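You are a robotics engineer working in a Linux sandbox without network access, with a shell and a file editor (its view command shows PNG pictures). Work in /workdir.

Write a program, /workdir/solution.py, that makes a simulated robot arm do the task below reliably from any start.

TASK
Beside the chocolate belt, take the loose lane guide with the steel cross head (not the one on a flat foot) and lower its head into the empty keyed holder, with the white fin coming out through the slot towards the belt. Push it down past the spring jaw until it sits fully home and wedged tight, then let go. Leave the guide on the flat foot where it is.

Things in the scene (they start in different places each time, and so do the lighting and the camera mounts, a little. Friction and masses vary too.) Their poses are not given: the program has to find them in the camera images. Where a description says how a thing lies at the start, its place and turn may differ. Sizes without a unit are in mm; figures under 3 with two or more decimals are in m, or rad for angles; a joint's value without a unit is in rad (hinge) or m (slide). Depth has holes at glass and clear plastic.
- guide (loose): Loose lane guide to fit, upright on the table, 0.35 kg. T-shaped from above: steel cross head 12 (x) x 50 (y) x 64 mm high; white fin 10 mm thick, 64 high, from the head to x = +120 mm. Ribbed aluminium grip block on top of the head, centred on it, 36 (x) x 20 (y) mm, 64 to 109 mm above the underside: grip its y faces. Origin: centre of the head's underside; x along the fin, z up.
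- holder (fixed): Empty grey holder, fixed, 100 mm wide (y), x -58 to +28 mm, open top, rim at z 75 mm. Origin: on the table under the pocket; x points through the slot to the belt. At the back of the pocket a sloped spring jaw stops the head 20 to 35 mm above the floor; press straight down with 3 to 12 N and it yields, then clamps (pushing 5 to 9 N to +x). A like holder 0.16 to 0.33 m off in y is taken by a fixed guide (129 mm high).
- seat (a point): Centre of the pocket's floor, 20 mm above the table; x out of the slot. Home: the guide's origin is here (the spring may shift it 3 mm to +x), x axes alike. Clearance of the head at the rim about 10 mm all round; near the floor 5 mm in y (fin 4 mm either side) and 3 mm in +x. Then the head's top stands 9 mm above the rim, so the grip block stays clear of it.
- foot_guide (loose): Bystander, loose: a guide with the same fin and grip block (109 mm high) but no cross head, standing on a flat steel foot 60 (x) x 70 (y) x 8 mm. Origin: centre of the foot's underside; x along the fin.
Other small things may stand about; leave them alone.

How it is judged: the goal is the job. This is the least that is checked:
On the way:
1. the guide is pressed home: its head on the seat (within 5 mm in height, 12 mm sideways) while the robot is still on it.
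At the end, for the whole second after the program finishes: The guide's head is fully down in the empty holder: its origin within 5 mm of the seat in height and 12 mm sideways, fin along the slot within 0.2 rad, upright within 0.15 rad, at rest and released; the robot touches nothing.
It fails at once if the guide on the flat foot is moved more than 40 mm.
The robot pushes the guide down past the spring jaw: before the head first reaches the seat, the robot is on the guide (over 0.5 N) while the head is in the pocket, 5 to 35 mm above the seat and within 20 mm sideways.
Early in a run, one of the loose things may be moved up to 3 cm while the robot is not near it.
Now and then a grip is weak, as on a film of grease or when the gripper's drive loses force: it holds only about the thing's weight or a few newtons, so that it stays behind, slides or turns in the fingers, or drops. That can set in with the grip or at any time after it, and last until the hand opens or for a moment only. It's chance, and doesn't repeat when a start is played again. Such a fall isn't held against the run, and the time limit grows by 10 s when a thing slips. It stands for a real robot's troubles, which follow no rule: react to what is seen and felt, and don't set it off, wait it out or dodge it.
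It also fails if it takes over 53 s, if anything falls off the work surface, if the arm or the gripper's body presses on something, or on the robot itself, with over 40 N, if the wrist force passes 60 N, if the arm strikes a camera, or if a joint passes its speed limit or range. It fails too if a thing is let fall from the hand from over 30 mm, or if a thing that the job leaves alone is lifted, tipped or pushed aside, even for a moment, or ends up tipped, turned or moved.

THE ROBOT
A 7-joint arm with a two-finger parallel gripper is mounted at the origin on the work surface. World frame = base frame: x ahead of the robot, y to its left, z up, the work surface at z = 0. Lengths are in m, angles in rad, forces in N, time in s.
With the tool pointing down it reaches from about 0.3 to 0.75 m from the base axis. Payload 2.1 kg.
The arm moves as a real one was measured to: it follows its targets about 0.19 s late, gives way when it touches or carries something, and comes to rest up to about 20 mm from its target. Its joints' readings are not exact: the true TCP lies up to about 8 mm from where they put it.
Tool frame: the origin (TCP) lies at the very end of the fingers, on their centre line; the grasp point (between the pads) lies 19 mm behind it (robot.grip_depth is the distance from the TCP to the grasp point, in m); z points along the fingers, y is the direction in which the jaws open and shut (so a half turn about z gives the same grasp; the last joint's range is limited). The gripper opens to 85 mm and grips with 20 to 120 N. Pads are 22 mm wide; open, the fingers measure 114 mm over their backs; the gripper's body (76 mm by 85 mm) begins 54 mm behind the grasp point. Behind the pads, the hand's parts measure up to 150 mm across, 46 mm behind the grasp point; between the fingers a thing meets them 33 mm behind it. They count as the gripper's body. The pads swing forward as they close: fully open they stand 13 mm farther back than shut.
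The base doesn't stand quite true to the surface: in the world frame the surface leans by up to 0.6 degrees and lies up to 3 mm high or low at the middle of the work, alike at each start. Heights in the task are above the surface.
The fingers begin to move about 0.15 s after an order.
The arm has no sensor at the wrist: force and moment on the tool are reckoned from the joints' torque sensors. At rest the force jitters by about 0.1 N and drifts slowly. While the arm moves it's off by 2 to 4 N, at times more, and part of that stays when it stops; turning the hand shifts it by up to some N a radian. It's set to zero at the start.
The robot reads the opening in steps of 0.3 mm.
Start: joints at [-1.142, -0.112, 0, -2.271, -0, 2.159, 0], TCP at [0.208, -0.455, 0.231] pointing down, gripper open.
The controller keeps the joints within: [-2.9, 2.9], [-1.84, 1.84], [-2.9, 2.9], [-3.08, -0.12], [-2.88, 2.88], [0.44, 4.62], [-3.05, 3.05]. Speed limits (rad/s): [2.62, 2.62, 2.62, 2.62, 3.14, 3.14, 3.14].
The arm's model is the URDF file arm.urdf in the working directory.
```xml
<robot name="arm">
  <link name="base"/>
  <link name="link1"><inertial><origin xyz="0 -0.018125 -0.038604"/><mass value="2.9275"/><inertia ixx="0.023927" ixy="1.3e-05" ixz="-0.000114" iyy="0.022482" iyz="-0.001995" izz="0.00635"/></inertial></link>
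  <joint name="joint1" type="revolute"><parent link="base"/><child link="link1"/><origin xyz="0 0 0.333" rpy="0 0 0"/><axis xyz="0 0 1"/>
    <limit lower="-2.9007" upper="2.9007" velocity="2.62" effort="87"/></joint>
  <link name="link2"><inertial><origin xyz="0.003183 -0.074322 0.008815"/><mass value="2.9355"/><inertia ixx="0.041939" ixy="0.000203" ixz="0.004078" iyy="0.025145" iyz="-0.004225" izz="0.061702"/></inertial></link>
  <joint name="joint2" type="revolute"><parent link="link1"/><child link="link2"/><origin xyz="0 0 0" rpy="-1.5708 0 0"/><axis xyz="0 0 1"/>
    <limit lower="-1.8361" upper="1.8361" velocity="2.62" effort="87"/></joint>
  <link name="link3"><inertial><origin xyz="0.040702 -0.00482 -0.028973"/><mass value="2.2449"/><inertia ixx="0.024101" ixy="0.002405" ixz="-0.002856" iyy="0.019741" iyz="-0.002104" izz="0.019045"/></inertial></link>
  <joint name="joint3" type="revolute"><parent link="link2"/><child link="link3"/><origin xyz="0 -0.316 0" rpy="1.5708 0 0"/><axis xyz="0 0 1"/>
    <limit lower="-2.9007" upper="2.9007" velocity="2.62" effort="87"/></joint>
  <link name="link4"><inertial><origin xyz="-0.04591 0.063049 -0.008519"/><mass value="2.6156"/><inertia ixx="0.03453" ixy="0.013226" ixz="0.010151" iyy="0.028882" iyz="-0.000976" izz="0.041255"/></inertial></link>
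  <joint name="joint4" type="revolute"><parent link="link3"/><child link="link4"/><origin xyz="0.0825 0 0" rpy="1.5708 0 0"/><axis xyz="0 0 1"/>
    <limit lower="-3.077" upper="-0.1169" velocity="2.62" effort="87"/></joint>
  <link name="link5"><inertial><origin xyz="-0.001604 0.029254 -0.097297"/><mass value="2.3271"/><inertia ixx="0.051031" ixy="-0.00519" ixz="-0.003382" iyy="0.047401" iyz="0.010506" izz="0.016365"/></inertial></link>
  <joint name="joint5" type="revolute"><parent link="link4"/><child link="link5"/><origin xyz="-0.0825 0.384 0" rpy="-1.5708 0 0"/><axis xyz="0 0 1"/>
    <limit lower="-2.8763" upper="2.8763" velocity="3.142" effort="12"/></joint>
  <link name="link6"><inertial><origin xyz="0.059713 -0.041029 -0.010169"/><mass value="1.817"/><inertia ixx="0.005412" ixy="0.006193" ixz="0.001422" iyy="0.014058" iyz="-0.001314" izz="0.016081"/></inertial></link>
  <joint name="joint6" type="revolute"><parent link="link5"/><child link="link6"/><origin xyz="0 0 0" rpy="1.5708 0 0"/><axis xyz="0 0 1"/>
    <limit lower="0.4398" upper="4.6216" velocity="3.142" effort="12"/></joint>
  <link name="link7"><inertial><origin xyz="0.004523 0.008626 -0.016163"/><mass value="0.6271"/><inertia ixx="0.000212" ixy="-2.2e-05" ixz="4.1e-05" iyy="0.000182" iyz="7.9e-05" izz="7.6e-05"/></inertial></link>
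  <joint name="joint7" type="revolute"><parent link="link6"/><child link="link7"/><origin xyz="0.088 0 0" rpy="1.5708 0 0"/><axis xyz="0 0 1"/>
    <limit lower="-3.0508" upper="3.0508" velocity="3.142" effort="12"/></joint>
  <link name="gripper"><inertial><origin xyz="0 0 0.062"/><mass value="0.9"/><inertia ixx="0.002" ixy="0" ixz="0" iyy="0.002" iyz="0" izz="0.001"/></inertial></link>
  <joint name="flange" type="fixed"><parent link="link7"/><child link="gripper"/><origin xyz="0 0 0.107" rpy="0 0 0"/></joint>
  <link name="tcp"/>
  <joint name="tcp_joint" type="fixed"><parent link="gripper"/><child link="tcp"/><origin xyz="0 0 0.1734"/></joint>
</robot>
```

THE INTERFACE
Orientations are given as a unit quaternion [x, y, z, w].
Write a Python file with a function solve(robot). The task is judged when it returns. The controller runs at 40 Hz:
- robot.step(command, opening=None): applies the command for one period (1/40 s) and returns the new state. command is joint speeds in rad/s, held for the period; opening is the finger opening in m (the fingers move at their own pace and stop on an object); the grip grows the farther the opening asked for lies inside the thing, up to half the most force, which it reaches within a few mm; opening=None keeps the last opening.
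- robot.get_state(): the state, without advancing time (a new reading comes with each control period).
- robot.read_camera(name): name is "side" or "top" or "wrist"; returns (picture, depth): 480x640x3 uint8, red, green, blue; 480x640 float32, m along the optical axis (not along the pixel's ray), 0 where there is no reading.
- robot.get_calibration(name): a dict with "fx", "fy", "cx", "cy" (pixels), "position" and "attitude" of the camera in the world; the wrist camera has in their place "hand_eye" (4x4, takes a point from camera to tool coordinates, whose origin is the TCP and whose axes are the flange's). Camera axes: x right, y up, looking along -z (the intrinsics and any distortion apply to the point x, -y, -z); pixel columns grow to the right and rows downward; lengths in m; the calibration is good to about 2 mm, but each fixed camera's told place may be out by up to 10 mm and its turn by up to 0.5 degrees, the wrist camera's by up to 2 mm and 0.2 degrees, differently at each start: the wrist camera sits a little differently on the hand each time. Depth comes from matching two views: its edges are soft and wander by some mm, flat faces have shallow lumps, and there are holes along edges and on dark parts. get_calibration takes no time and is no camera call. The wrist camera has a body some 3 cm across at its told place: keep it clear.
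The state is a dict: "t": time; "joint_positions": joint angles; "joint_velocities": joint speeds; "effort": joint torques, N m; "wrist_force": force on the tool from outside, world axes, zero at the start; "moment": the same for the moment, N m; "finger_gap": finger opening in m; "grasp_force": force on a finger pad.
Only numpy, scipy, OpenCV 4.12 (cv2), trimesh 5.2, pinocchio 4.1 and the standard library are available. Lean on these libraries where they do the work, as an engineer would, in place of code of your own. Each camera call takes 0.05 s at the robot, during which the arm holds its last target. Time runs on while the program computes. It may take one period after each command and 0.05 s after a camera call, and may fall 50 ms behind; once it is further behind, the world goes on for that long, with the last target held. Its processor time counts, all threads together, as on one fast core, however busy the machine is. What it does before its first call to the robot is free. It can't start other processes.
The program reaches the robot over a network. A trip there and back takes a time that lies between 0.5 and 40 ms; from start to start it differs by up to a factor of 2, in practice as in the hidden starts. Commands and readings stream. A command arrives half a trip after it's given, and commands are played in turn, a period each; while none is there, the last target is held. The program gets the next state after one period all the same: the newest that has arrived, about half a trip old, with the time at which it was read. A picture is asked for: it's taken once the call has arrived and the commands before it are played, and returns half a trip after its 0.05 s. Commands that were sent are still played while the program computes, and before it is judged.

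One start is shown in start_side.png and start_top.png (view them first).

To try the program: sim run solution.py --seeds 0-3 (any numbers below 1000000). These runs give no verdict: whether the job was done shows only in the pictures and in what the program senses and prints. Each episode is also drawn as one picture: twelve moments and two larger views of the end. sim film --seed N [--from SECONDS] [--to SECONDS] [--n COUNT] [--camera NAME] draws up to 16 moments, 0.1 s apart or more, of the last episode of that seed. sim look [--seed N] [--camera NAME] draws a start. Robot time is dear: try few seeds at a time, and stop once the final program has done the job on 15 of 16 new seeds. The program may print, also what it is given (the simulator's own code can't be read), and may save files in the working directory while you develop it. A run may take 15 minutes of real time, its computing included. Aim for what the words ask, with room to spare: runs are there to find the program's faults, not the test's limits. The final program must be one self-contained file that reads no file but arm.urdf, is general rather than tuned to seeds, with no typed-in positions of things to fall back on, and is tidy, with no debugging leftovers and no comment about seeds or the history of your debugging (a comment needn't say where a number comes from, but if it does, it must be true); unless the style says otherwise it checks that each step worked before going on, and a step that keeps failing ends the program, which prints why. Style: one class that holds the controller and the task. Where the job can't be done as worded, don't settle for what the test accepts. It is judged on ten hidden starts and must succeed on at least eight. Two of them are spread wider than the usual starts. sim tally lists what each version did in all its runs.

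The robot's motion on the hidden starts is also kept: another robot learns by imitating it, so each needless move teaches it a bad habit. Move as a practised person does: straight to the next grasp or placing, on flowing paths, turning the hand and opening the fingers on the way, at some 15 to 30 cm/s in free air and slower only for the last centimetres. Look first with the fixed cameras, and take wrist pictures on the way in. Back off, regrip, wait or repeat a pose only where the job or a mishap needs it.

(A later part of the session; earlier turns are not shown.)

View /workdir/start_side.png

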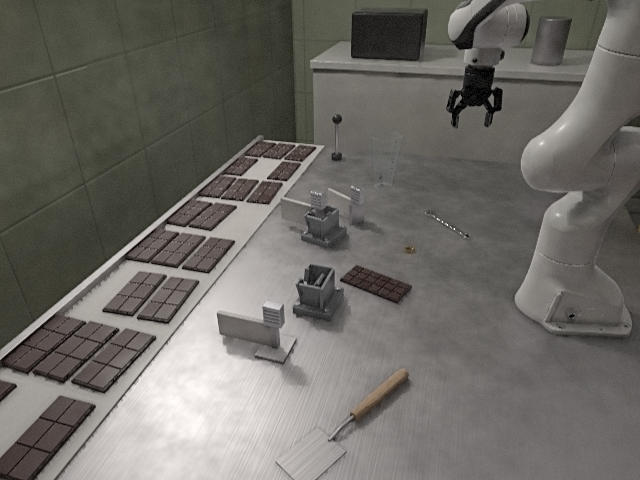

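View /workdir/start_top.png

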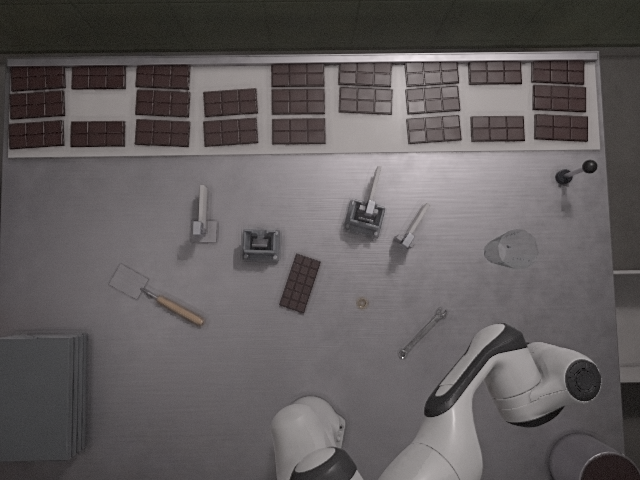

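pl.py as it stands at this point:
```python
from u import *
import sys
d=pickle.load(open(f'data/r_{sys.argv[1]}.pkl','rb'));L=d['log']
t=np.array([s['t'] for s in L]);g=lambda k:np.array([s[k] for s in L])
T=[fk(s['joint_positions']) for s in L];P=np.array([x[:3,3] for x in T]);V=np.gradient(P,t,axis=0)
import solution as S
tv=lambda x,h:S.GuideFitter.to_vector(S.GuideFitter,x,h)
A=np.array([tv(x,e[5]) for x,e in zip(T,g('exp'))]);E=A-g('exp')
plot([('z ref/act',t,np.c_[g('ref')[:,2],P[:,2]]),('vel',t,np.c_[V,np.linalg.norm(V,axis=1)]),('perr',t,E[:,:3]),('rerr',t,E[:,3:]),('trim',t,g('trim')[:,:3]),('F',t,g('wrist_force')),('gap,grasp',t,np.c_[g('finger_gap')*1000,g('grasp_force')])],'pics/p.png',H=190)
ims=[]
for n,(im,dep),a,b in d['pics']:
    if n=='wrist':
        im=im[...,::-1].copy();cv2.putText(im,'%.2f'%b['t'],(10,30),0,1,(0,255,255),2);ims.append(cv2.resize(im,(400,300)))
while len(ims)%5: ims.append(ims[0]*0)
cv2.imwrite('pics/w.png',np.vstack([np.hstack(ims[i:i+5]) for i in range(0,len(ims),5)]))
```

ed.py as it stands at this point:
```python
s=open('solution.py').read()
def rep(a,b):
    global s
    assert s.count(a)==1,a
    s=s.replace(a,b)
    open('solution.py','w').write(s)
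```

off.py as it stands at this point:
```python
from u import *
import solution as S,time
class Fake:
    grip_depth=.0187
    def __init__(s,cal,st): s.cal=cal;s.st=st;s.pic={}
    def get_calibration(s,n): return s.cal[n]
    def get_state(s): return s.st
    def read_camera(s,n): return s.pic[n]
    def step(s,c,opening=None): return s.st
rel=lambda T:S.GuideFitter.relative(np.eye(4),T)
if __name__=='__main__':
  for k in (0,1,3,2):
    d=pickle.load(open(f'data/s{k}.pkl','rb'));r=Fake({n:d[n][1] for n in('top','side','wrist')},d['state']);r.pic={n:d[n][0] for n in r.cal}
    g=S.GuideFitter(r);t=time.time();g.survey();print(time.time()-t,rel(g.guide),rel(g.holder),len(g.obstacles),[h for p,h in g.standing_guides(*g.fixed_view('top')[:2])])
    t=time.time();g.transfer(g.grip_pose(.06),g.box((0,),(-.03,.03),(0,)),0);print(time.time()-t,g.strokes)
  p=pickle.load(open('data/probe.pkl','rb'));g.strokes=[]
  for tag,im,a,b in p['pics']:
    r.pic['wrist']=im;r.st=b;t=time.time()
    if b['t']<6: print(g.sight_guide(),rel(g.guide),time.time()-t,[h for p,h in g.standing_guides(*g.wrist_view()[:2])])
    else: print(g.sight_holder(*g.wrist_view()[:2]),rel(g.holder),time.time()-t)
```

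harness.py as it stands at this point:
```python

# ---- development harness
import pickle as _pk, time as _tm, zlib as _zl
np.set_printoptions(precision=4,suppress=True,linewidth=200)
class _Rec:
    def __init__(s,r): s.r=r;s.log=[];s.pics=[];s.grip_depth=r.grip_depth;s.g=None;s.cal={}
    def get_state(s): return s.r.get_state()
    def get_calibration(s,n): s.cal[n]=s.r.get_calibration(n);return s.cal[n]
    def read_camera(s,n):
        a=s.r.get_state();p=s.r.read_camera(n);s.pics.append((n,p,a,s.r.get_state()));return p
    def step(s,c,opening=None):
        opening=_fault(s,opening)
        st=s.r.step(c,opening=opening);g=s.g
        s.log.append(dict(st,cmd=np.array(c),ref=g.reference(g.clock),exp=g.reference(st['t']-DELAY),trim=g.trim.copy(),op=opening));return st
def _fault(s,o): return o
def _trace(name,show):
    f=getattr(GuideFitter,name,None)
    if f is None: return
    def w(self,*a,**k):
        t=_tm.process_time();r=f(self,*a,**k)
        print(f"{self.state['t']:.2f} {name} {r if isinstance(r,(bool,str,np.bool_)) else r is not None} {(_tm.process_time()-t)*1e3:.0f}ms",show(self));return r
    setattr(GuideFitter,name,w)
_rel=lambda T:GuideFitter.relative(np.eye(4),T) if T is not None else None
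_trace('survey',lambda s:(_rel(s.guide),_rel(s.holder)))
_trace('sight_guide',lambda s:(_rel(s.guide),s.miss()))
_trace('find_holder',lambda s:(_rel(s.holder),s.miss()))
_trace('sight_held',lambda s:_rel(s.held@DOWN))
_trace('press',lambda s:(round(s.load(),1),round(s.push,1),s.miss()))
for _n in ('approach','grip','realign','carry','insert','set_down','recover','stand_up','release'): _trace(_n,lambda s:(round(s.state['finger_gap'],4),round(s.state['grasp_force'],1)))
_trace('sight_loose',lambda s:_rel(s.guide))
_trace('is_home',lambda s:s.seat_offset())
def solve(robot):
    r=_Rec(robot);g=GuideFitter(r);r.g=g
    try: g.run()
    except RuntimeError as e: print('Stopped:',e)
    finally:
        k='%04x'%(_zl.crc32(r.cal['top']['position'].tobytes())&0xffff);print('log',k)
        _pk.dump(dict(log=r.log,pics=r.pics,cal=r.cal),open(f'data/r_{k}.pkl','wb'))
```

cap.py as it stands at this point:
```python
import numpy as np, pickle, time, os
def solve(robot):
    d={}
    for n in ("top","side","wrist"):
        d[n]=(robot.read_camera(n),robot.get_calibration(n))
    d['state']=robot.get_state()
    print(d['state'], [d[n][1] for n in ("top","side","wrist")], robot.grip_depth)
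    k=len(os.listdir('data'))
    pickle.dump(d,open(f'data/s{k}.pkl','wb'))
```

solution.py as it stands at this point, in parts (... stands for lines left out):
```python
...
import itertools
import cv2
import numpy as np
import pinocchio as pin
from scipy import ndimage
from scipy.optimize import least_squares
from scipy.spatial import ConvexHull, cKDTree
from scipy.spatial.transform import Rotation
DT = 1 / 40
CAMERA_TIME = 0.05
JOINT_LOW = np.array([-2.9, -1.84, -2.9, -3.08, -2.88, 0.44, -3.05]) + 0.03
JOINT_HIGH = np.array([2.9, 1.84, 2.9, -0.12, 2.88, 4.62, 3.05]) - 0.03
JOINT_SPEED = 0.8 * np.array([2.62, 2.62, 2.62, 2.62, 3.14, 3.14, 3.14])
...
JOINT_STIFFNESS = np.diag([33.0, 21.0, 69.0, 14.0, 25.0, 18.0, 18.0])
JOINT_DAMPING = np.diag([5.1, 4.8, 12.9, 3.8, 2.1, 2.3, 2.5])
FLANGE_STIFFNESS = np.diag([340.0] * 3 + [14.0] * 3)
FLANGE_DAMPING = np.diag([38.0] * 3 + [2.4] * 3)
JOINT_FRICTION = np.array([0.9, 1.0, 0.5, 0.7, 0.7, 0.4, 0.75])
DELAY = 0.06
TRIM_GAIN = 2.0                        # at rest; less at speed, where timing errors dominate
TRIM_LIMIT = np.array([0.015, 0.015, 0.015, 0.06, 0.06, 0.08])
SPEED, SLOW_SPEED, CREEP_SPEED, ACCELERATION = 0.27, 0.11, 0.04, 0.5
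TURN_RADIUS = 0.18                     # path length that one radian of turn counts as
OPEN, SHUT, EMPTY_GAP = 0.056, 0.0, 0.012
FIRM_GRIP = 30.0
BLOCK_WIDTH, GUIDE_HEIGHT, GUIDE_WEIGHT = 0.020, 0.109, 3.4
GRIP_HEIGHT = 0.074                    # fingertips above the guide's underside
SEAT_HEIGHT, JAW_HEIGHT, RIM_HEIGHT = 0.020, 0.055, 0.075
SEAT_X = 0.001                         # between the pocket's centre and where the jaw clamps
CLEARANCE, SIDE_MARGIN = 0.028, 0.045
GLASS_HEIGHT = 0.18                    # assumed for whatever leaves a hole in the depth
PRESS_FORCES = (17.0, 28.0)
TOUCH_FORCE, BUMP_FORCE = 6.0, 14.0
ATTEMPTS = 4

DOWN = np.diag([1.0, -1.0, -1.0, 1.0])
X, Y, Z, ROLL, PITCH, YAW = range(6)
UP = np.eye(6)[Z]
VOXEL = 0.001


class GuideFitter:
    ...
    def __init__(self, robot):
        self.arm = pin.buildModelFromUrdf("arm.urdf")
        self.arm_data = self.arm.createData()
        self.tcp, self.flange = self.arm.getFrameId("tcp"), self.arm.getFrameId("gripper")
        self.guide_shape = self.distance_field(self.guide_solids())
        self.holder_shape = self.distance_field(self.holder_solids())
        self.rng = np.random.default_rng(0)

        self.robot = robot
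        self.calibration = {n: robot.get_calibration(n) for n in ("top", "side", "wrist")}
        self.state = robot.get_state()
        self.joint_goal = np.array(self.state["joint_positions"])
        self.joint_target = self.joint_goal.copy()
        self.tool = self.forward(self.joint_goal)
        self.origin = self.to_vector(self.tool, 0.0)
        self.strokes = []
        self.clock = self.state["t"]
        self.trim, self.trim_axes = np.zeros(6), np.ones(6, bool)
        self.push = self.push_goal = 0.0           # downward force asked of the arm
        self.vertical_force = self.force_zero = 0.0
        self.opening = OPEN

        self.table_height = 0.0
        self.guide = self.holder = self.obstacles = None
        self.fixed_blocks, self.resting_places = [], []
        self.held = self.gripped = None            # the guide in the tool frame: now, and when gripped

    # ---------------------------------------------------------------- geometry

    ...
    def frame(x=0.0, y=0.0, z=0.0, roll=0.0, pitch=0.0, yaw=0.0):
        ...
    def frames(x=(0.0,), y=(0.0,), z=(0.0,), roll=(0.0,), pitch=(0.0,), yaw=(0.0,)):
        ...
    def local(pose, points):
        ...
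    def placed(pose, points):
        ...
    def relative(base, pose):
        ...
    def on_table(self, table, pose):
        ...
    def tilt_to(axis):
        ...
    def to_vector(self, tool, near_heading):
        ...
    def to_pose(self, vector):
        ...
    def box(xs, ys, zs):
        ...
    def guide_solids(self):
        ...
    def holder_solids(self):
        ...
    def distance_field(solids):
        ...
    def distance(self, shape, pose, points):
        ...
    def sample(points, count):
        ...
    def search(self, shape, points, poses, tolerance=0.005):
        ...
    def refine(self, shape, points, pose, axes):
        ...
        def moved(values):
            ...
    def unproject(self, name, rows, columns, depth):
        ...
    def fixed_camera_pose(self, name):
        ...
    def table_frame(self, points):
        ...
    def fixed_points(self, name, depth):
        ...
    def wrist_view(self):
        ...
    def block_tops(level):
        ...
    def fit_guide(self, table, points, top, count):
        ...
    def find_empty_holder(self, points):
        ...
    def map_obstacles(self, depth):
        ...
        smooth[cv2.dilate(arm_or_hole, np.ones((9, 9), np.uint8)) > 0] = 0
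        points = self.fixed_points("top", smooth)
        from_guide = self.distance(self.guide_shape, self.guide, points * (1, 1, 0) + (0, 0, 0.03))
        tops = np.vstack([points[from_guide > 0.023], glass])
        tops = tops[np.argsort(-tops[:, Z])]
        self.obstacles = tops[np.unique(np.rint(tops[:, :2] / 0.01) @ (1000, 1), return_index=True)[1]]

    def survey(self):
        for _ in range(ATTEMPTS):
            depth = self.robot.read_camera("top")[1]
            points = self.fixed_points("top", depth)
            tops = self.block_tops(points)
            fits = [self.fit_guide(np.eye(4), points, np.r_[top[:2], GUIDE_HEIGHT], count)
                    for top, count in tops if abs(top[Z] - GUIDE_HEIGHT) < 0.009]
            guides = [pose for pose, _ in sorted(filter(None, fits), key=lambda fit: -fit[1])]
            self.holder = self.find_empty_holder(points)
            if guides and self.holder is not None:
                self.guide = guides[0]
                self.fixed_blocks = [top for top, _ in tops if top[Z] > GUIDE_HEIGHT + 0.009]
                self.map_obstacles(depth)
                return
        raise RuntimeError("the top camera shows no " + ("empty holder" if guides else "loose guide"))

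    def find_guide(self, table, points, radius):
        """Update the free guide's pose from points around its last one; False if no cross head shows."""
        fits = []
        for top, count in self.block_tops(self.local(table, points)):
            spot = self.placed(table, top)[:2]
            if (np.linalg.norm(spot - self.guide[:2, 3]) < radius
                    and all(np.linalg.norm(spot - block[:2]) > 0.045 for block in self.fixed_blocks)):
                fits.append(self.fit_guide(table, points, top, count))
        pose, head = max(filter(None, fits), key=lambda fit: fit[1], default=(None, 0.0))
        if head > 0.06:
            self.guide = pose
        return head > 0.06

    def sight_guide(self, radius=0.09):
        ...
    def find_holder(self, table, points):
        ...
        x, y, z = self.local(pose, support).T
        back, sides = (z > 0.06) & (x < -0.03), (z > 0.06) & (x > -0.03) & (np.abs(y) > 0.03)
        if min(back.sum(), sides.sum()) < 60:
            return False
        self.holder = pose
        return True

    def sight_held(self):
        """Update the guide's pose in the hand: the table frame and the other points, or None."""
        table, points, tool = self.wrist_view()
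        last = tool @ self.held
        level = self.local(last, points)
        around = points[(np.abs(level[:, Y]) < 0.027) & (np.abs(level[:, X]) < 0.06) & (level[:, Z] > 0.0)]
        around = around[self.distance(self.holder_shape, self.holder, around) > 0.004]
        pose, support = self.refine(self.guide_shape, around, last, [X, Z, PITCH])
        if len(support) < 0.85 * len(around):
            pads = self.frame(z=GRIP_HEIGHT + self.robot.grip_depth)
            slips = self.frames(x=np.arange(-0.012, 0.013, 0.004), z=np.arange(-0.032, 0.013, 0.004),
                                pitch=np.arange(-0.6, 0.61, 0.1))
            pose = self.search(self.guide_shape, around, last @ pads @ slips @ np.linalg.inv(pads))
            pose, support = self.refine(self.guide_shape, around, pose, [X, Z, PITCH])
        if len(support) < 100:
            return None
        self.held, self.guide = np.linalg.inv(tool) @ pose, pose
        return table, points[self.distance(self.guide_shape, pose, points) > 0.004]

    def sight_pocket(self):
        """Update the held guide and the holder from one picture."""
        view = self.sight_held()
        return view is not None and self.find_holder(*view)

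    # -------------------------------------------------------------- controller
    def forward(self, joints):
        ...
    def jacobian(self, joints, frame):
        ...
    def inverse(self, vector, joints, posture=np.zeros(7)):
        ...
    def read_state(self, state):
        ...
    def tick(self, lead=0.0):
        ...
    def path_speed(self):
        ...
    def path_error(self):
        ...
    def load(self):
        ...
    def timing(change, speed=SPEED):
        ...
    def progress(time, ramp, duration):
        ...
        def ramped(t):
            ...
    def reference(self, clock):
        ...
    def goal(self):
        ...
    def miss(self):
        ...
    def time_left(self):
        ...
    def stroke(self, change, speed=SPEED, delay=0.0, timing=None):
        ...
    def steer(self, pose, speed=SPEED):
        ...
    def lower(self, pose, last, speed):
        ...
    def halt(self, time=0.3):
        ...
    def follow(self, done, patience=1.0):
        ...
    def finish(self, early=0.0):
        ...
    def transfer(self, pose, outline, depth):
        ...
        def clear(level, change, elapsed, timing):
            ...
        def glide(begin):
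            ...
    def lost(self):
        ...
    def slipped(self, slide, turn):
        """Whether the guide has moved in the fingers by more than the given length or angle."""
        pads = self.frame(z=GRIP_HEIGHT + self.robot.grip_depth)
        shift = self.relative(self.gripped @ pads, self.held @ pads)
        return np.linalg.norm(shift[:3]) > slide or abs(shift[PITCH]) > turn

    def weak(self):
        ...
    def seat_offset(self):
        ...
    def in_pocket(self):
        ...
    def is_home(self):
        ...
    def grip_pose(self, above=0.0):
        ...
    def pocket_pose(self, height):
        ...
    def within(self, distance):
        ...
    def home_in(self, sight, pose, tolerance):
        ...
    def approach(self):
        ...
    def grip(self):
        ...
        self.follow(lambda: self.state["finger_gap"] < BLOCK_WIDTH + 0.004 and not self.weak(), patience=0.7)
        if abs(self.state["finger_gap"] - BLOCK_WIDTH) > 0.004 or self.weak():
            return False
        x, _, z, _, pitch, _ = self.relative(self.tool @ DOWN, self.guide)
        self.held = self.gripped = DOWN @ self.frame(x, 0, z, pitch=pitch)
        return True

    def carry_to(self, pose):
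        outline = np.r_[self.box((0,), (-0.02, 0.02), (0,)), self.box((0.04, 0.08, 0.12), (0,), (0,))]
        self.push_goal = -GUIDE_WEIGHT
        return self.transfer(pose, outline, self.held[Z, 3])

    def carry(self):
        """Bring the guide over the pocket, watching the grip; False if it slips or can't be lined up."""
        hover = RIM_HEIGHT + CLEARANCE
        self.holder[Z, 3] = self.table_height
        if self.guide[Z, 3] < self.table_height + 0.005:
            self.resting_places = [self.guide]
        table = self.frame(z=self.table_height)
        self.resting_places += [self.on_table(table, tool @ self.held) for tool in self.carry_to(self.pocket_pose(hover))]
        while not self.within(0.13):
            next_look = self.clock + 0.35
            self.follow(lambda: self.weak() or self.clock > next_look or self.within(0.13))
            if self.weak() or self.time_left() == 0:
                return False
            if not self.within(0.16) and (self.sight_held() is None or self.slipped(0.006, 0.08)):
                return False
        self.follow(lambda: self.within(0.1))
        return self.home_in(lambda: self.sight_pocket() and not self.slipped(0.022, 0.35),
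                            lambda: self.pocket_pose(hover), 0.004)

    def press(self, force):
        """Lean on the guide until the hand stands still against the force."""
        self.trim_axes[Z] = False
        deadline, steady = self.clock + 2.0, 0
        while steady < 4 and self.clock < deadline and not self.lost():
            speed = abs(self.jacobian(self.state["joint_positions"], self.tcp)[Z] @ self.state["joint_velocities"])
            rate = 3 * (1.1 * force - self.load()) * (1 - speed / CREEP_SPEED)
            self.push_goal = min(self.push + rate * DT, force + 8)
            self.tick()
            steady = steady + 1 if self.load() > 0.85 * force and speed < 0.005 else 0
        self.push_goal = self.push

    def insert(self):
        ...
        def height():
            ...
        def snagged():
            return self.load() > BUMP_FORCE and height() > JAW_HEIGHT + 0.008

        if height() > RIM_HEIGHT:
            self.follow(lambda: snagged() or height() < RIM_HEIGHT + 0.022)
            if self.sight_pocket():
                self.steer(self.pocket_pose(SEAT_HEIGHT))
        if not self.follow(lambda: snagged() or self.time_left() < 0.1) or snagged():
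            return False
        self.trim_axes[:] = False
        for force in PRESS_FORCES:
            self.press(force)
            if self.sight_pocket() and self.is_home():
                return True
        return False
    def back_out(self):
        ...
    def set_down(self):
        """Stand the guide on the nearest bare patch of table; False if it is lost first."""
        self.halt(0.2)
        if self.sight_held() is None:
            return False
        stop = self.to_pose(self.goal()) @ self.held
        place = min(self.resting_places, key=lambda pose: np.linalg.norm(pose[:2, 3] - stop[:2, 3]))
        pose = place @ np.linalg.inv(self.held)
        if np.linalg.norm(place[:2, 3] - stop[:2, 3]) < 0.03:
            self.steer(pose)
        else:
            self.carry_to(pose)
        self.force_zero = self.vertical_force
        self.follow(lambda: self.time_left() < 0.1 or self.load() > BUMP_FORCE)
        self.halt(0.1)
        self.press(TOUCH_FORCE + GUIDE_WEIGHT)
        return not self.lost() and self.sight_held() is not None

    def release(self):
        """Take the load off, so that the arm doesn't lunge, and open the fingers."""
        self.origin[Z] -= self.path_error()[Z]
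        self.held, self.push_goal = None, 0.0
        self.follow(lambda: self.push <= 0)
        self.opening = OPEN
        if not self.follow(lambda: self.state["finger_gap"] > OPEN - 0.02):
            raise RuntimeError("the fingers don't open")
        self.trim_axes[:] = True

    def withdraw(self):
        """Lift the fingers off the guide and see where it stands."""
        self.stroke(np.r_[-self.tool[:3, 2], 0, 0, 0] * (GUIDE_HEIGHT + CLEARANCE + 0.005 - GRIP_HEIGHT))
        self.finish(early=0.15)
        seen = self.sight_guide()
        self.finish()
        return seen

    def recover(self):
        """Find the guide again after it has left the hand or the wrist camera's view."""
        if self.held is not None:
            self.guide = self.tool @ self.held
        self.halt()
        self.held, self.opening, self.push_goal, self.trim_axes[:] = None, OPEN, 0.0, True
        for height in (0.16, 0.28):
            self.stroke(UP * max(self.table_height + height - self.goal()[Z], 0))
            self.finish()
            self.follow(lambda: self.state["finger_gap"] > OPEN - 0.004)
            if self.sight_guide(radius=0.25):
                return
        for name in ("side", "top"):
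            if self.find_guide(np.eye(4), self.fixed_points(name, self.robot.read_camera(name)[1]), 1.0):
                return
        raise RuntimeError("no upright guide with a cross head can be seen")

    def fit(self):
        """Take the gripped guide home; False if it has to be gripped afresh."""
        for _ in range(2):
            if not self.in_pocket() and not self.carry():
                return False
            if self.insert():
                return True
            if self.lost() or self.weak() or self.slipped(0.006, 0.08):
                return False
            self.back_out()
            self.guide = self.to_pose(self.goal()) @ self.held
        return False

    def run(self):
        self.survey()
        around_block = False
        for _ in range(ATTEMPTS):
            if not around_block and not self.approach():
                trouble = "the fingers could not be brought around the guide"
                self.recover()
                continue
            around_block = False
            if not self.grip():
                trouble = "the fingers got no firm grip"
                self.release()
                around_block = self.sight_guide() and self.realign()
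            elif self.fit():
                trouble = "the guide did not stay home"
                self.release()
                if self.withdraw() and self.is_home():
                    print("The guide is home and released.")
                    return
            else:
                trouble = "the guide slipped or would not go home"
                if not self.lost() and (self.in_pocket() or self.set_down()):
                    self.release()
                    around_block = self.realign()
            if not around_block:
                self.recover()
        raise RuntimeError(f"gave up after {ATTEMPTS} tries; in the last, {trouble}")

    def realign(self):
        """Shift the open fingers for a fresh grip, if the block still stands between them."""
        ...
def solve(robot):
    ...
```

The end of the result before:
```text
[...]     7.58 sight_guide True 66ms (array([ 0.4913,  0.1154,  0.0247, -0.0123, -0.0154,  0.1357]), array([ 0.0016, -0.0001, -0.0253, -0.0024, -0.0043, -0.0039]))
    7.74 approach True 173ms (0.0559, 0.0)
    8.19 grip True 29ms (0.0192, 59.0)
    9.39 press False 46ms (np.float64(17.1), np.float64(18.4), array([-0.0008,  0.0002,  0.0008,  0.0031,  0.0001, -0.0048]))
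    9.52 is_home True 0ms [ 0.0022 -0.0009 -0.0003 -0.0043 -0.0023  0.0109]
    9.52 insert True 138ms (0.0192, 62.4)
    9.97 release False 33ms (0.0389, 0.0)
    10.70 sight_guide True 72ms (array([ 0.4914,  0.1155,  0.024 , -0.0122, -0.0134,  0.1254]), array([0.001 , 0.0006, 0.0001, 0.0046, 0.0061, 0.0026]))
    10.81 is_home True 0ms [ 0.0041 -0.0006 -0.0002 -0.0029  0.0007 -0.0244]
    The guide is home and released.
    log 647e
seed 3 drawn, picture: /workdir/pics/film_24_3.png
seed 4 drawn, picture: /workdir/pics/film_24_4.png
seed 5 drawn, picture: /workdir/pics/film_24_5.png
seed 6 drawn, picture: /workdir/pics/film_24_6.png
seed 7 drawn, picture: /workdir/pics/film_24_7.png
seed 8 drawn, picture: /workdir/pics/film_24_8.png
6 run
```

```bash
cd /workdir; python3 -c "
import cv2,numpy as np
cv2.imwrite('pics/m.png',np.vstack([cv2.imread(f'pics/film_24_{k}.png')[675:] for k in (3,4,7,6)]))"; python3 pl.py c2fe;  sed -n '/^seed 6: ran/,/log 113d/p' o.txt | grep held
```

View /workdir/pics/m.png

View /workdir/pics/p.png

```text
    3.72 sight_held True 18ms [-0.0015 -0.      0.0716  0.     -0.0035  0.    ]
    4.17 sight_held True 20ms [-0.0015 -0.      0.0716  0.     -0.0039  0.    ]
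    4.63 sight_held True 17ms [-0.0016 -0.      0.0717  0.     -0.0049  0.    ]
    5.24 sight_held True 20ms [-0.0014 -0.      0.0717  0.     -0.0034  0.    ]
    5.54 sight_held True 18ms [-0.0016  0.      0.0718  0.     -0.0046  0.    ]
    5.97 sight_held True 20ms [-0.0015  0.      0.0718  0.     -0.0043  0.    ]
    7.21 sight_held True 33ms [-0.0055  0.      0.0959  0.     -0.1406  0.    ]
    7.69 sight_held True 24ms [-0.005  -0.      0.0959  0.     -0.1373  0.    ]
    10.20 sight_held True 21ms [ 0.0066 -0.      0.0749 -0.      0.1363  0.    ]
    10.63 sight_held True 22ms [ 0.0068 -0.      0.0748  0.      0.1383  0.    ]
    13.29 sight_held True 26ms [-0.0025  0.      0.0708  0.     -0.1421  0.    ]
    13.75 sight_held True 25ms [-0.0025  0.      0.0708  0.     -0.1419  0.    ]
    16.38 sight_held True 24ms [ 0.0057 -0.      0.0771  0.      0.1513  0.    ]
    16.84 sight_held True 20ms [ 0.0056 -0.      0.077   0.      0.1499  0.    ]
```

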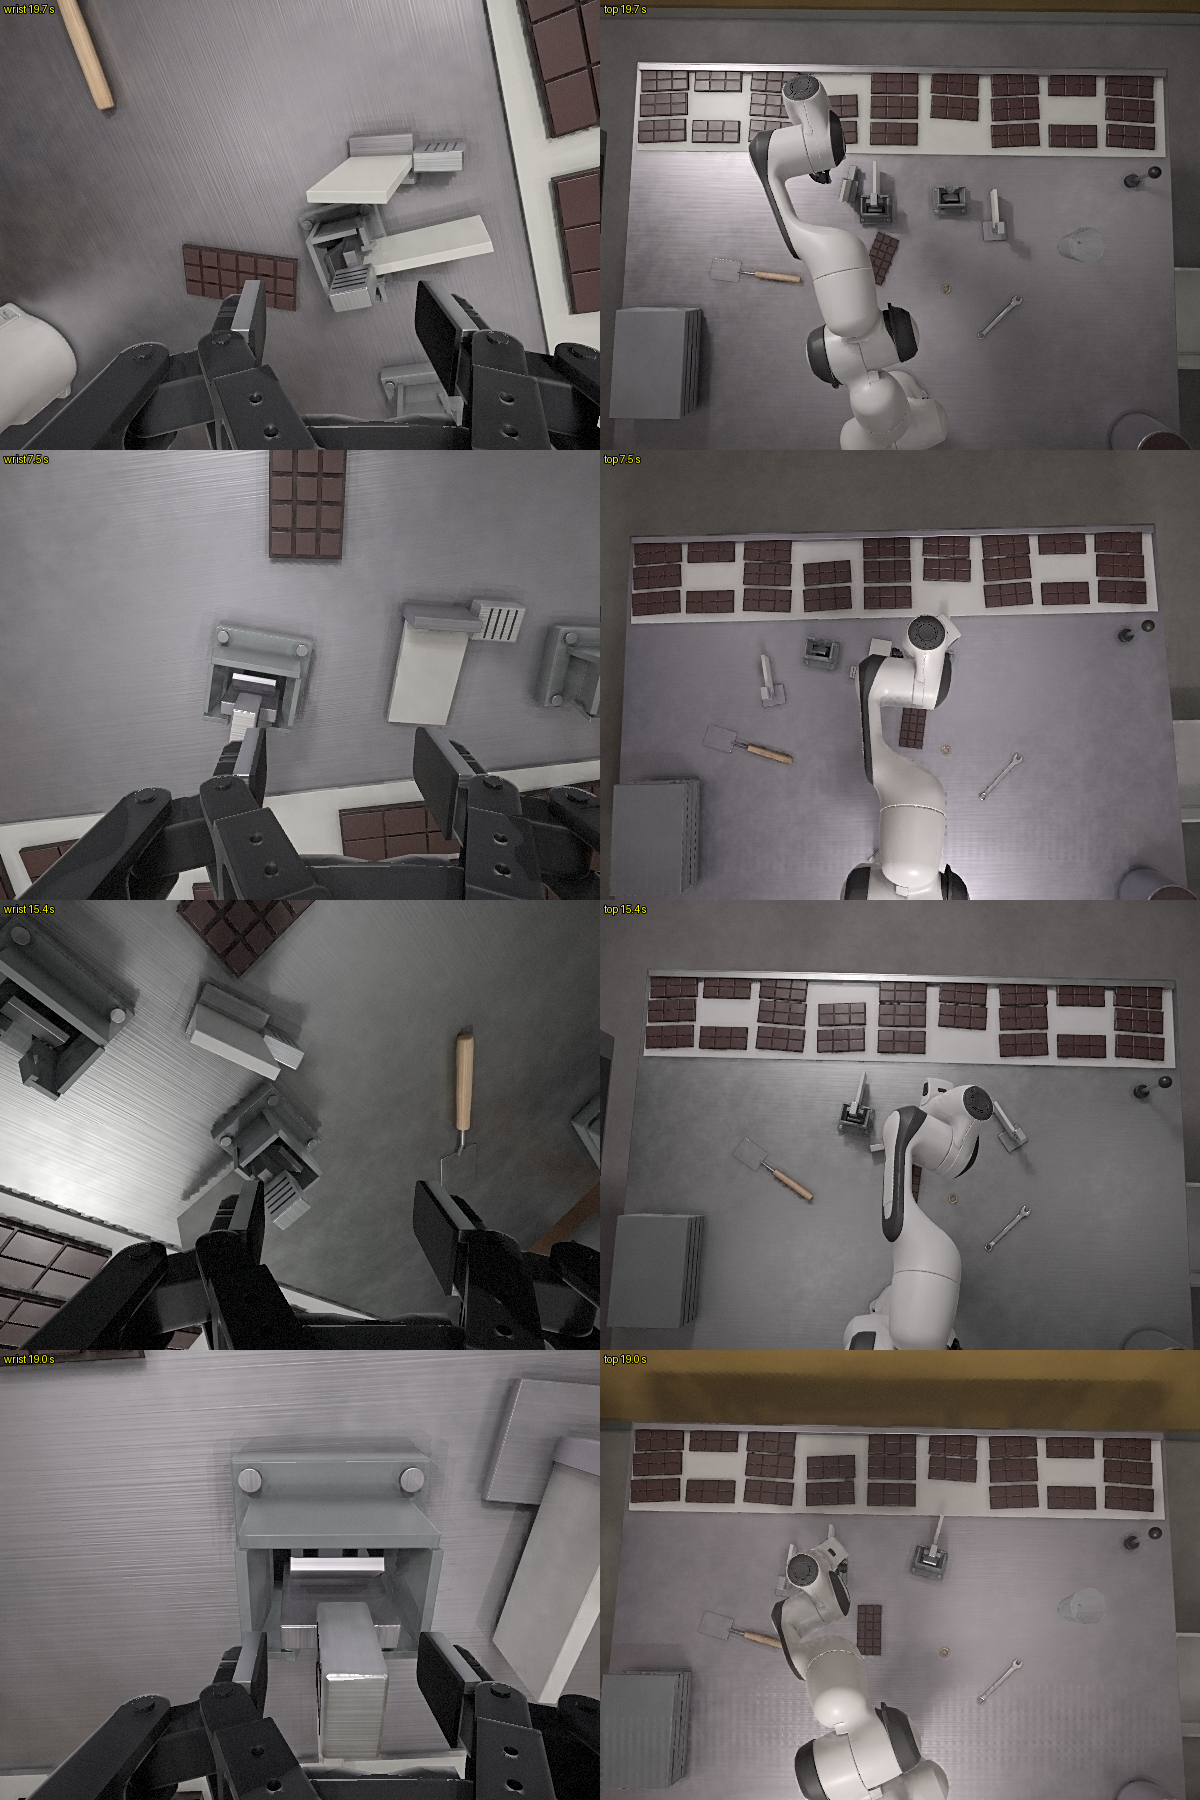

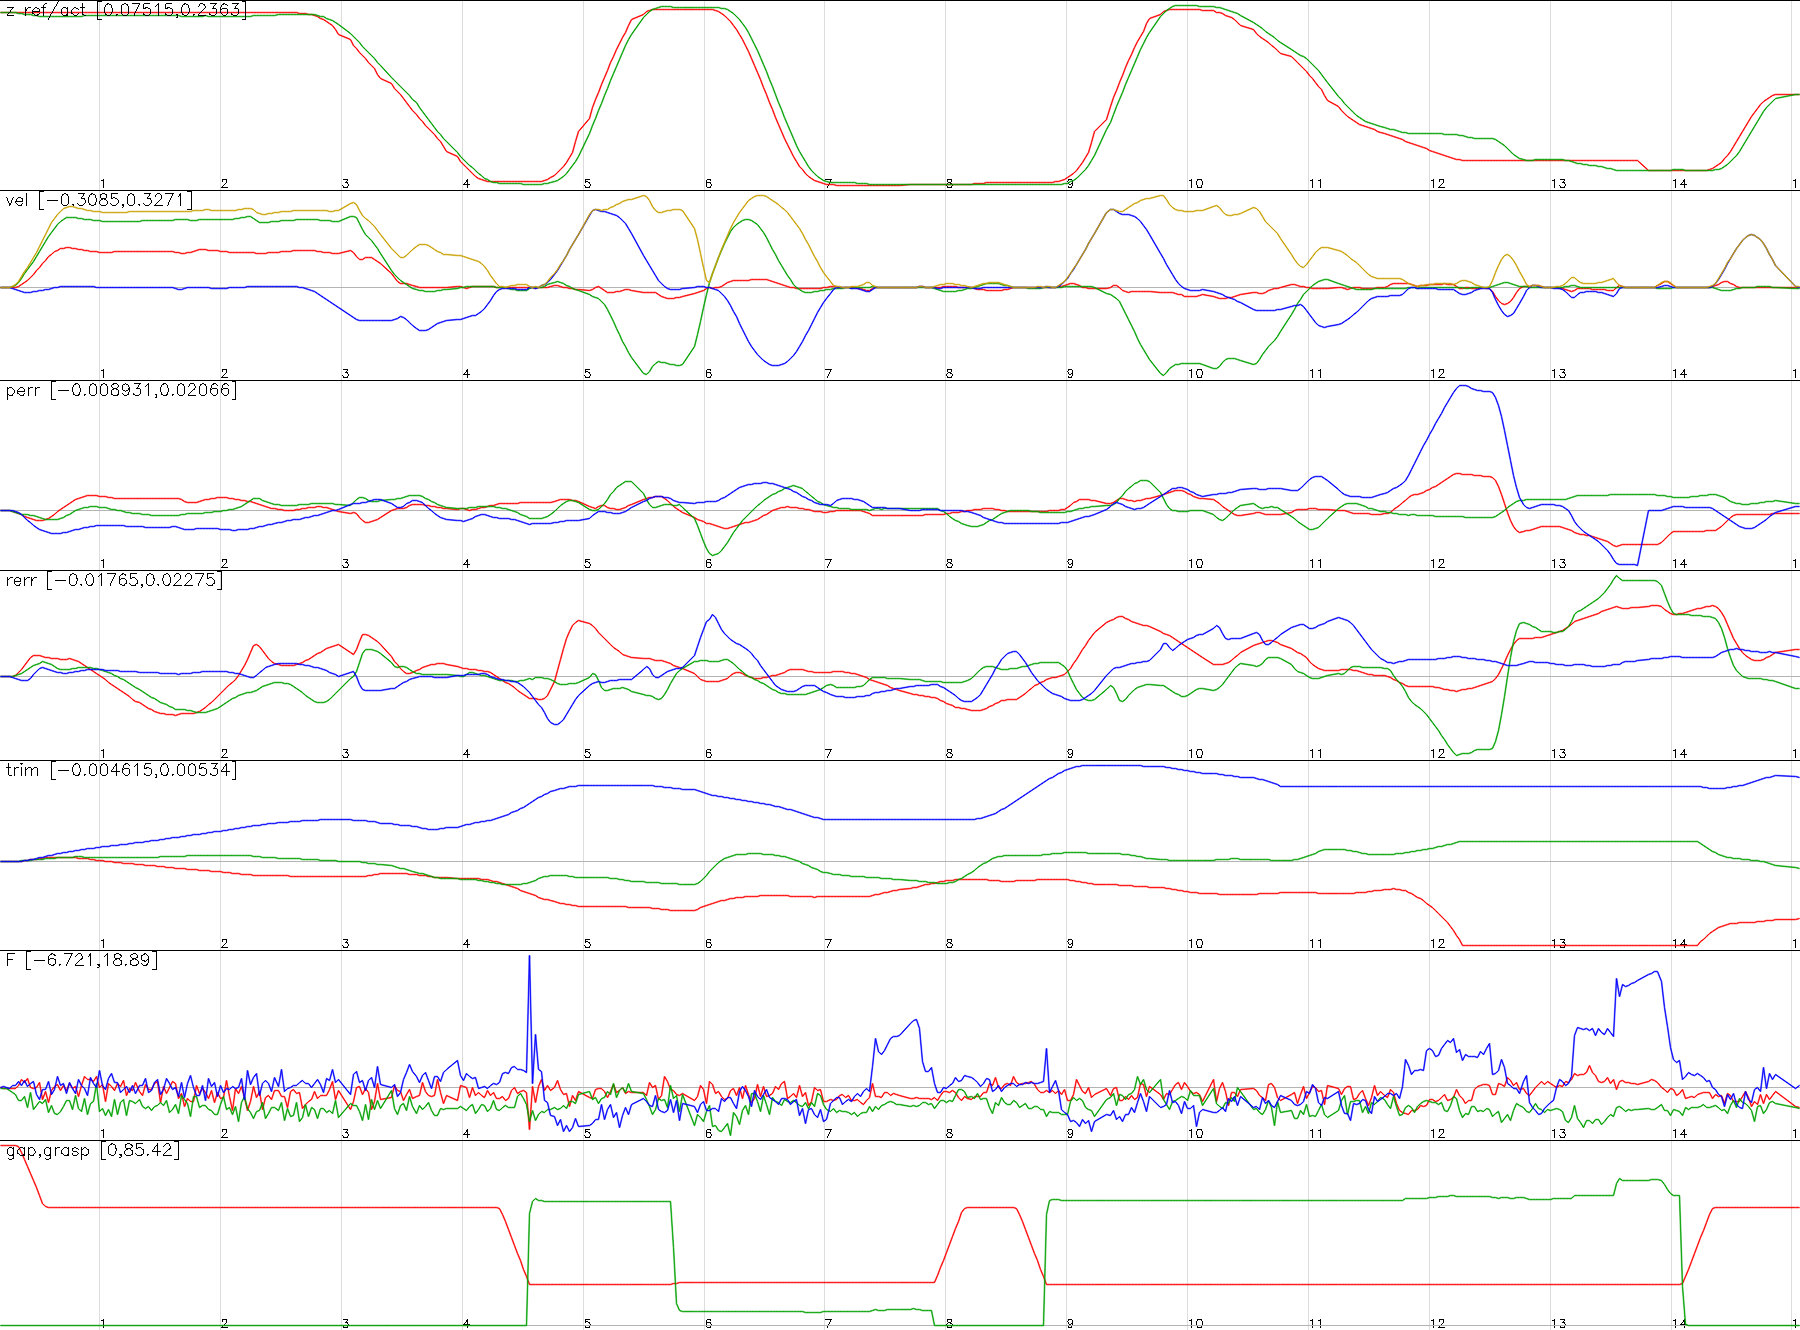

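```bash
cd /workdir; python3 - <<'E'
from ed import rep
import ed
def between(a,b,new):
    s=ed.s;i=s.index(a);j=s.index(b,i);rep(s[i:j],new)
between("    def survey(self):","    def find_guide",'''    def standing_guides(self, points):
        """Guides upright on the table in a fixed camera's points, with their cross heads' showing; most first."""
        fits = [self.fit_guide(np.eye(4), points, np.r_[top[:2], GUIDE_HEIGHT], count)
                for top, count in self.block_tops(points) if abs(top[Z] - GUIDE_HEIGHT) < 0.009]
        return sorted(filter(None, fits), key=lambda fit: -fit[1])

    def survey(self):
        for _ in range(ATTEMPTS):
            depth = self.robot.read_camera("top")[1]
            points = self.fixed_points("top", depth)
            guides, self.holder = self.standing_guides(points), self.find_empty_holder(points)
            if guides and self.holder is not None:
                self.guide = guides[0][0]
                self.fixed_blocks = [top for top, _ in self.block_tops(points) if top[Z] > GUIDE_HEIGHT + 0.009]
                self.map_obstacles(depth)
                return
        raise RuntimeError("the top camera shows no " + ("empty holder" if guides else "loose guide"))

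''')
between("    def sight_held(self):","    def sight_pocket",'''    def sight_between_fingers(self):
        """Update the guide's pose at the hand. Returns the table frame and the other points, or None."""
        table, points, tool = self.wrist_view()
        last, axes = (self.guide, [X, Y, Z, PITCH]) if self.held is None else (tool @ self.held, [X, Z, PITCH])
        level = self.local(last, points)
        around = points[(np.abs(level[:, Y]) < 0.027) & (np.abs(level[:, X]) < 0.06) & (level[:, Z] > 0.0)]
        around = around[self.distance(self.holder_shape, self.holder, around) > 0.004]
        pose, support = self.refine(self.guide_shape, around, last, axes)
        if len(support) < 0.85 * len(around):
            slips = self.frames(x=np.arange(-0.012, 0.013, 0.004), z=np.arange(-0.032, 0.013, 0.004),
                                pitch=np.arange(-0.6, 0.61, 0.1))
            pose = self.search(self.guide_shape, around, last @ self.pads @ slips @ np.linalg.inv(self.pads))
            pose, support = self.refine(self.guide_shape, around, pose, axes)
        if len(support) < max(100, 0.4 * len(around)):
            return None
        self.guide = pose
        if self.held is not None:
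            self.held = np.linalg.inv(tool) @ pose
        return table, points[self.distance(self.guide_shape, pose, points) > 0.004]

''')
ed.s=ed.s.replace("sight_held","sight_between_fingers")
rep('''        pads = self.frame(z=GRIP_HEIGHT + self.robot.grip_depth)
        shift = self.relative(self.gripped @ pads, self.held @ pads)''','''        shift = self.relative(self.gripped @ self.pads, self.held @ self.pads)''')
rep('''        self.table_height = 0.0
''','''        self.pads = self.frame(z=GRIP_HEIGHT + robot.grip_depth)   # the grasp point on the guide
        self.table_height = 0.0
''')
between("        while not self.within(0.13):","    def press(",'''        steady = True
        while not self.within(0.1) and self.time_left() > 0:
            next_look = self.clock + 0.35
            self.follow(lambda: steady and self.weak() or self.clock > next_look or self.within(0.1))
            steady = not self.weak() and (self.within(0.14) or self.sight_between_fingers() is not None
                                          and not self.slipped(0.006, 0.08))
            if self.lost() or not steady and self.way_to(self.nearest_rest()) < self.way_to(self.holder):
                return False
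        return self.home_in(lambda: self.sight_pocket() and not self.slipped(0.022, 0.35),
                            lambda: self.pocket_pose(hover), 0.004)

''')
rep('''    def carry_to(self''','''    def way_to(self, place):
        """How far sideways a place lies from where the hand could stop."""
        return np.linalg.norm(place[:2, 3] - self.tool[:2, 3] - 0.2 * self.path_speed()[:2])

    def nearest_rest(self):
        return min(self.resting_places, key=self.way_to)

    def carry_to(self''')
between("        self.halt(0.2)\n","    def release",'''        place = self.nearest_rest()
        self.halt(0.2)
        if self.sight_between_fingers() is None:
            return False
        pose = place @ np.linalg.inv(self.held)
        if self.way_to(place) < 0.03:
            self.steer(pose)
        else:
            self.carry_to(pose)
        self.force_zero = self.vertical_force
        if not self.follow(lambda: self.time_left() < 0.1 or self.load() > BUMP_FORCE):
            return False
        self.halt(0.1)
        self.press(TOUCH_FORCE + GUIDE_WEIGHT)
        return self.sight_between_fingers() is not None and not self.lost()

''')
rep('''            if self.sight_pocket() and self.is_home():
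                return True
''','''            if not self.sight_pocket() or not self.in_pocket():
                break
            if self.is_home():
                return True
            self.steer(self.pocket_pose(SEAT_HEIGHT), CREEP_SPEED)
            self.finish()
''')
between('        for name in ("side", "top"):','    def fit(self)','''        for name in ("side", "top"):
            guides = self.standing_guides(self.fixed_points(name, self.robot.read_camera(name)[1]))
            if guides and guides[0][1] > 2 * HEAD_SHOWING:
                self.guide = guides[0][0]
                return
        raise RuntimeError("no upright guide with a cross head can be seen; it may have fallen over")

''')
rep('''        if head > 0.06:
            self.guide = pose
        return head > 0.06''','''        if head > HEAD_SHOWING:
            self.guide = pose
        return head > HEAD_SHOWING''')
rep("ATTEMPTS = 4\n","HEAD_SHOWING = 0.06                    # points on a cross head per point on the grip block's top\nATTEMPTS = 4\n")
between("    def run(self):","def solve",'''    def run(self):
        self.survey()
        around_block = False
        for attempt in range(ATTEMPTS):
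            if attempt and not around_block:
                self.recover()
            if not around_block and not self.approach():
                trouble = "the fingers could not be brought around the guide"
            elif not self.grip():
                trouble = "the fingers got no firm grip"
                around_block = self.loosen()
            elif not self.fit():
                trouble = "the guide slipped or would not go home"
                around_block = not self.lost() and (self.in_pocket() or self.set_down()) and self.loosen()
            else:
                self.release()
                if self.withdraw() and self.is_home():
                    print("The guide is home and released.")
                    return
                trouble, around_block = "the guide did not stay home", False
            print(f"Try {attempt + 1}: {trouble}.")
        raise RuntimeError(f"gave up after {ATTEMPTS} tries; in the last, {trouble}")


''')
rep('''    def withdraw(self):''','''    def loosen(self):
        """Open the fingers and shift them for a fresh grip; False if the block no longer stands between them."""
        self.release()
        self.follow(lambda: self.state["finger_gap"] > OPEN - 0.002)
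        if self.sight_between_fingers() is None:
            return False
        if (np.abs(self.relative(self.tool, self.grip_pose())) > (0.04, 0.01, 0.035, 0.1, 0.5, 0.3)).any():
            return False
        self.steer(self.grip_pose(), SLOW_SPEED)
        return self.finish(early=0.15)

    def withdraw(self):''')
s=open('harness.py').read().replace('sight_held','sight_between_fingers').replace("_rel(s.held@DOWN)","_rel(s.held@DOWN) if s.held is not None else ('free',_rel(s.guide))").replace("'realign'","'loosen'").replace("pics=r.pics,","pics=r.pics[:18],");open('harness.py','w').write(s)
E
cat > off3.py <<'E'
from off import *
import glob
for k in range(4):
    d=pickle.load(open(f'data/s{k}.pkl','rb'));r=Fake({n:d[n][1] for n in('top','side','wrist')},d['state']);g=S.GuideFitter(r)
    print([(rel(p)[:2],round(h,3)) for p,h in g.standing_guides(g.fixed_points('side',d['side'][0][1]))])
for f in glob.glob('data/r_*.pkl'):
    try: d=pickle.load(open(f,'rb'))
    except Exception: continue
    g.calibration=d['cal'];P=g.fixed_points('top',d['pics'][0][1][1]);print(f,[round(float(h),3) for p,h in g.standing_guides(P)],[(round(float(t[2]),4),c) for t,c in g.block_tops(P)])
E
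python3 off3.py
```

```text
[(array([ 0.585 , -0.2389]), np.float64(0.548)), (array([0.4898, 0.3283]), np.float64(0.0))]
[(array([ 0.5901, -0.3503]), np.float64(0.547)), (array([0.4411, 0.3098]), np.float64(0.005))]
[(array([0.5591, 0.4205]), np.float64(0.392)), (array([ 0.4272, -0.2669]), np.float64(0.014))]
[(array([0.5446, 0.3941]), np.float64(0.375)), (array([ 0.5047, -0.293 ]), np.float64(0.0))]
data/r_647e.pkl [0.347, 0.0] [(0.1068, 69), (0.109, 72), (0.127, 80)]
data/r_c64f.pkl [0.235, 0.037] [(0.1065, 82), (0.107, 81), (0.125, 83)]
data/r_c2fe.pkl [0.25, 0.056] [(0.1046, 72), (0.1076, 76), (0.1246, 72)]
data/r_57b6.pkl [0.293, 0.0] [(0.1086, 82), (0.106, 88), (0.1249, 74)]
data/r_7eb6.pkl [0.228, 0.061] [(0.1064, 82), (0.108, 92), (0.1257, 77)]
data/r_113d.pkl [0.33, 0.023] [(0.1064, 86), (0.1065, 91), (0.125, 87)]
data/r_ef75.pkl [0.479, 0.0] [(0.1062, 82), (0.1278, 76), (0.1058, 71)]
data/r_c7c0.pkl [0.236, 0.014] [(0.1068, 72), (0.1076, 72), (0.1267, 81)]
data/r_b9f5.pkl [0.447, 0.0] [(0.1047, 76), (0.1084, 72), (0.1264, 77)]
data/r_d650.pkl [0.414, 0.0] [(0.1067, 70), (0.1052, 83), (0.1253, 91)]
```

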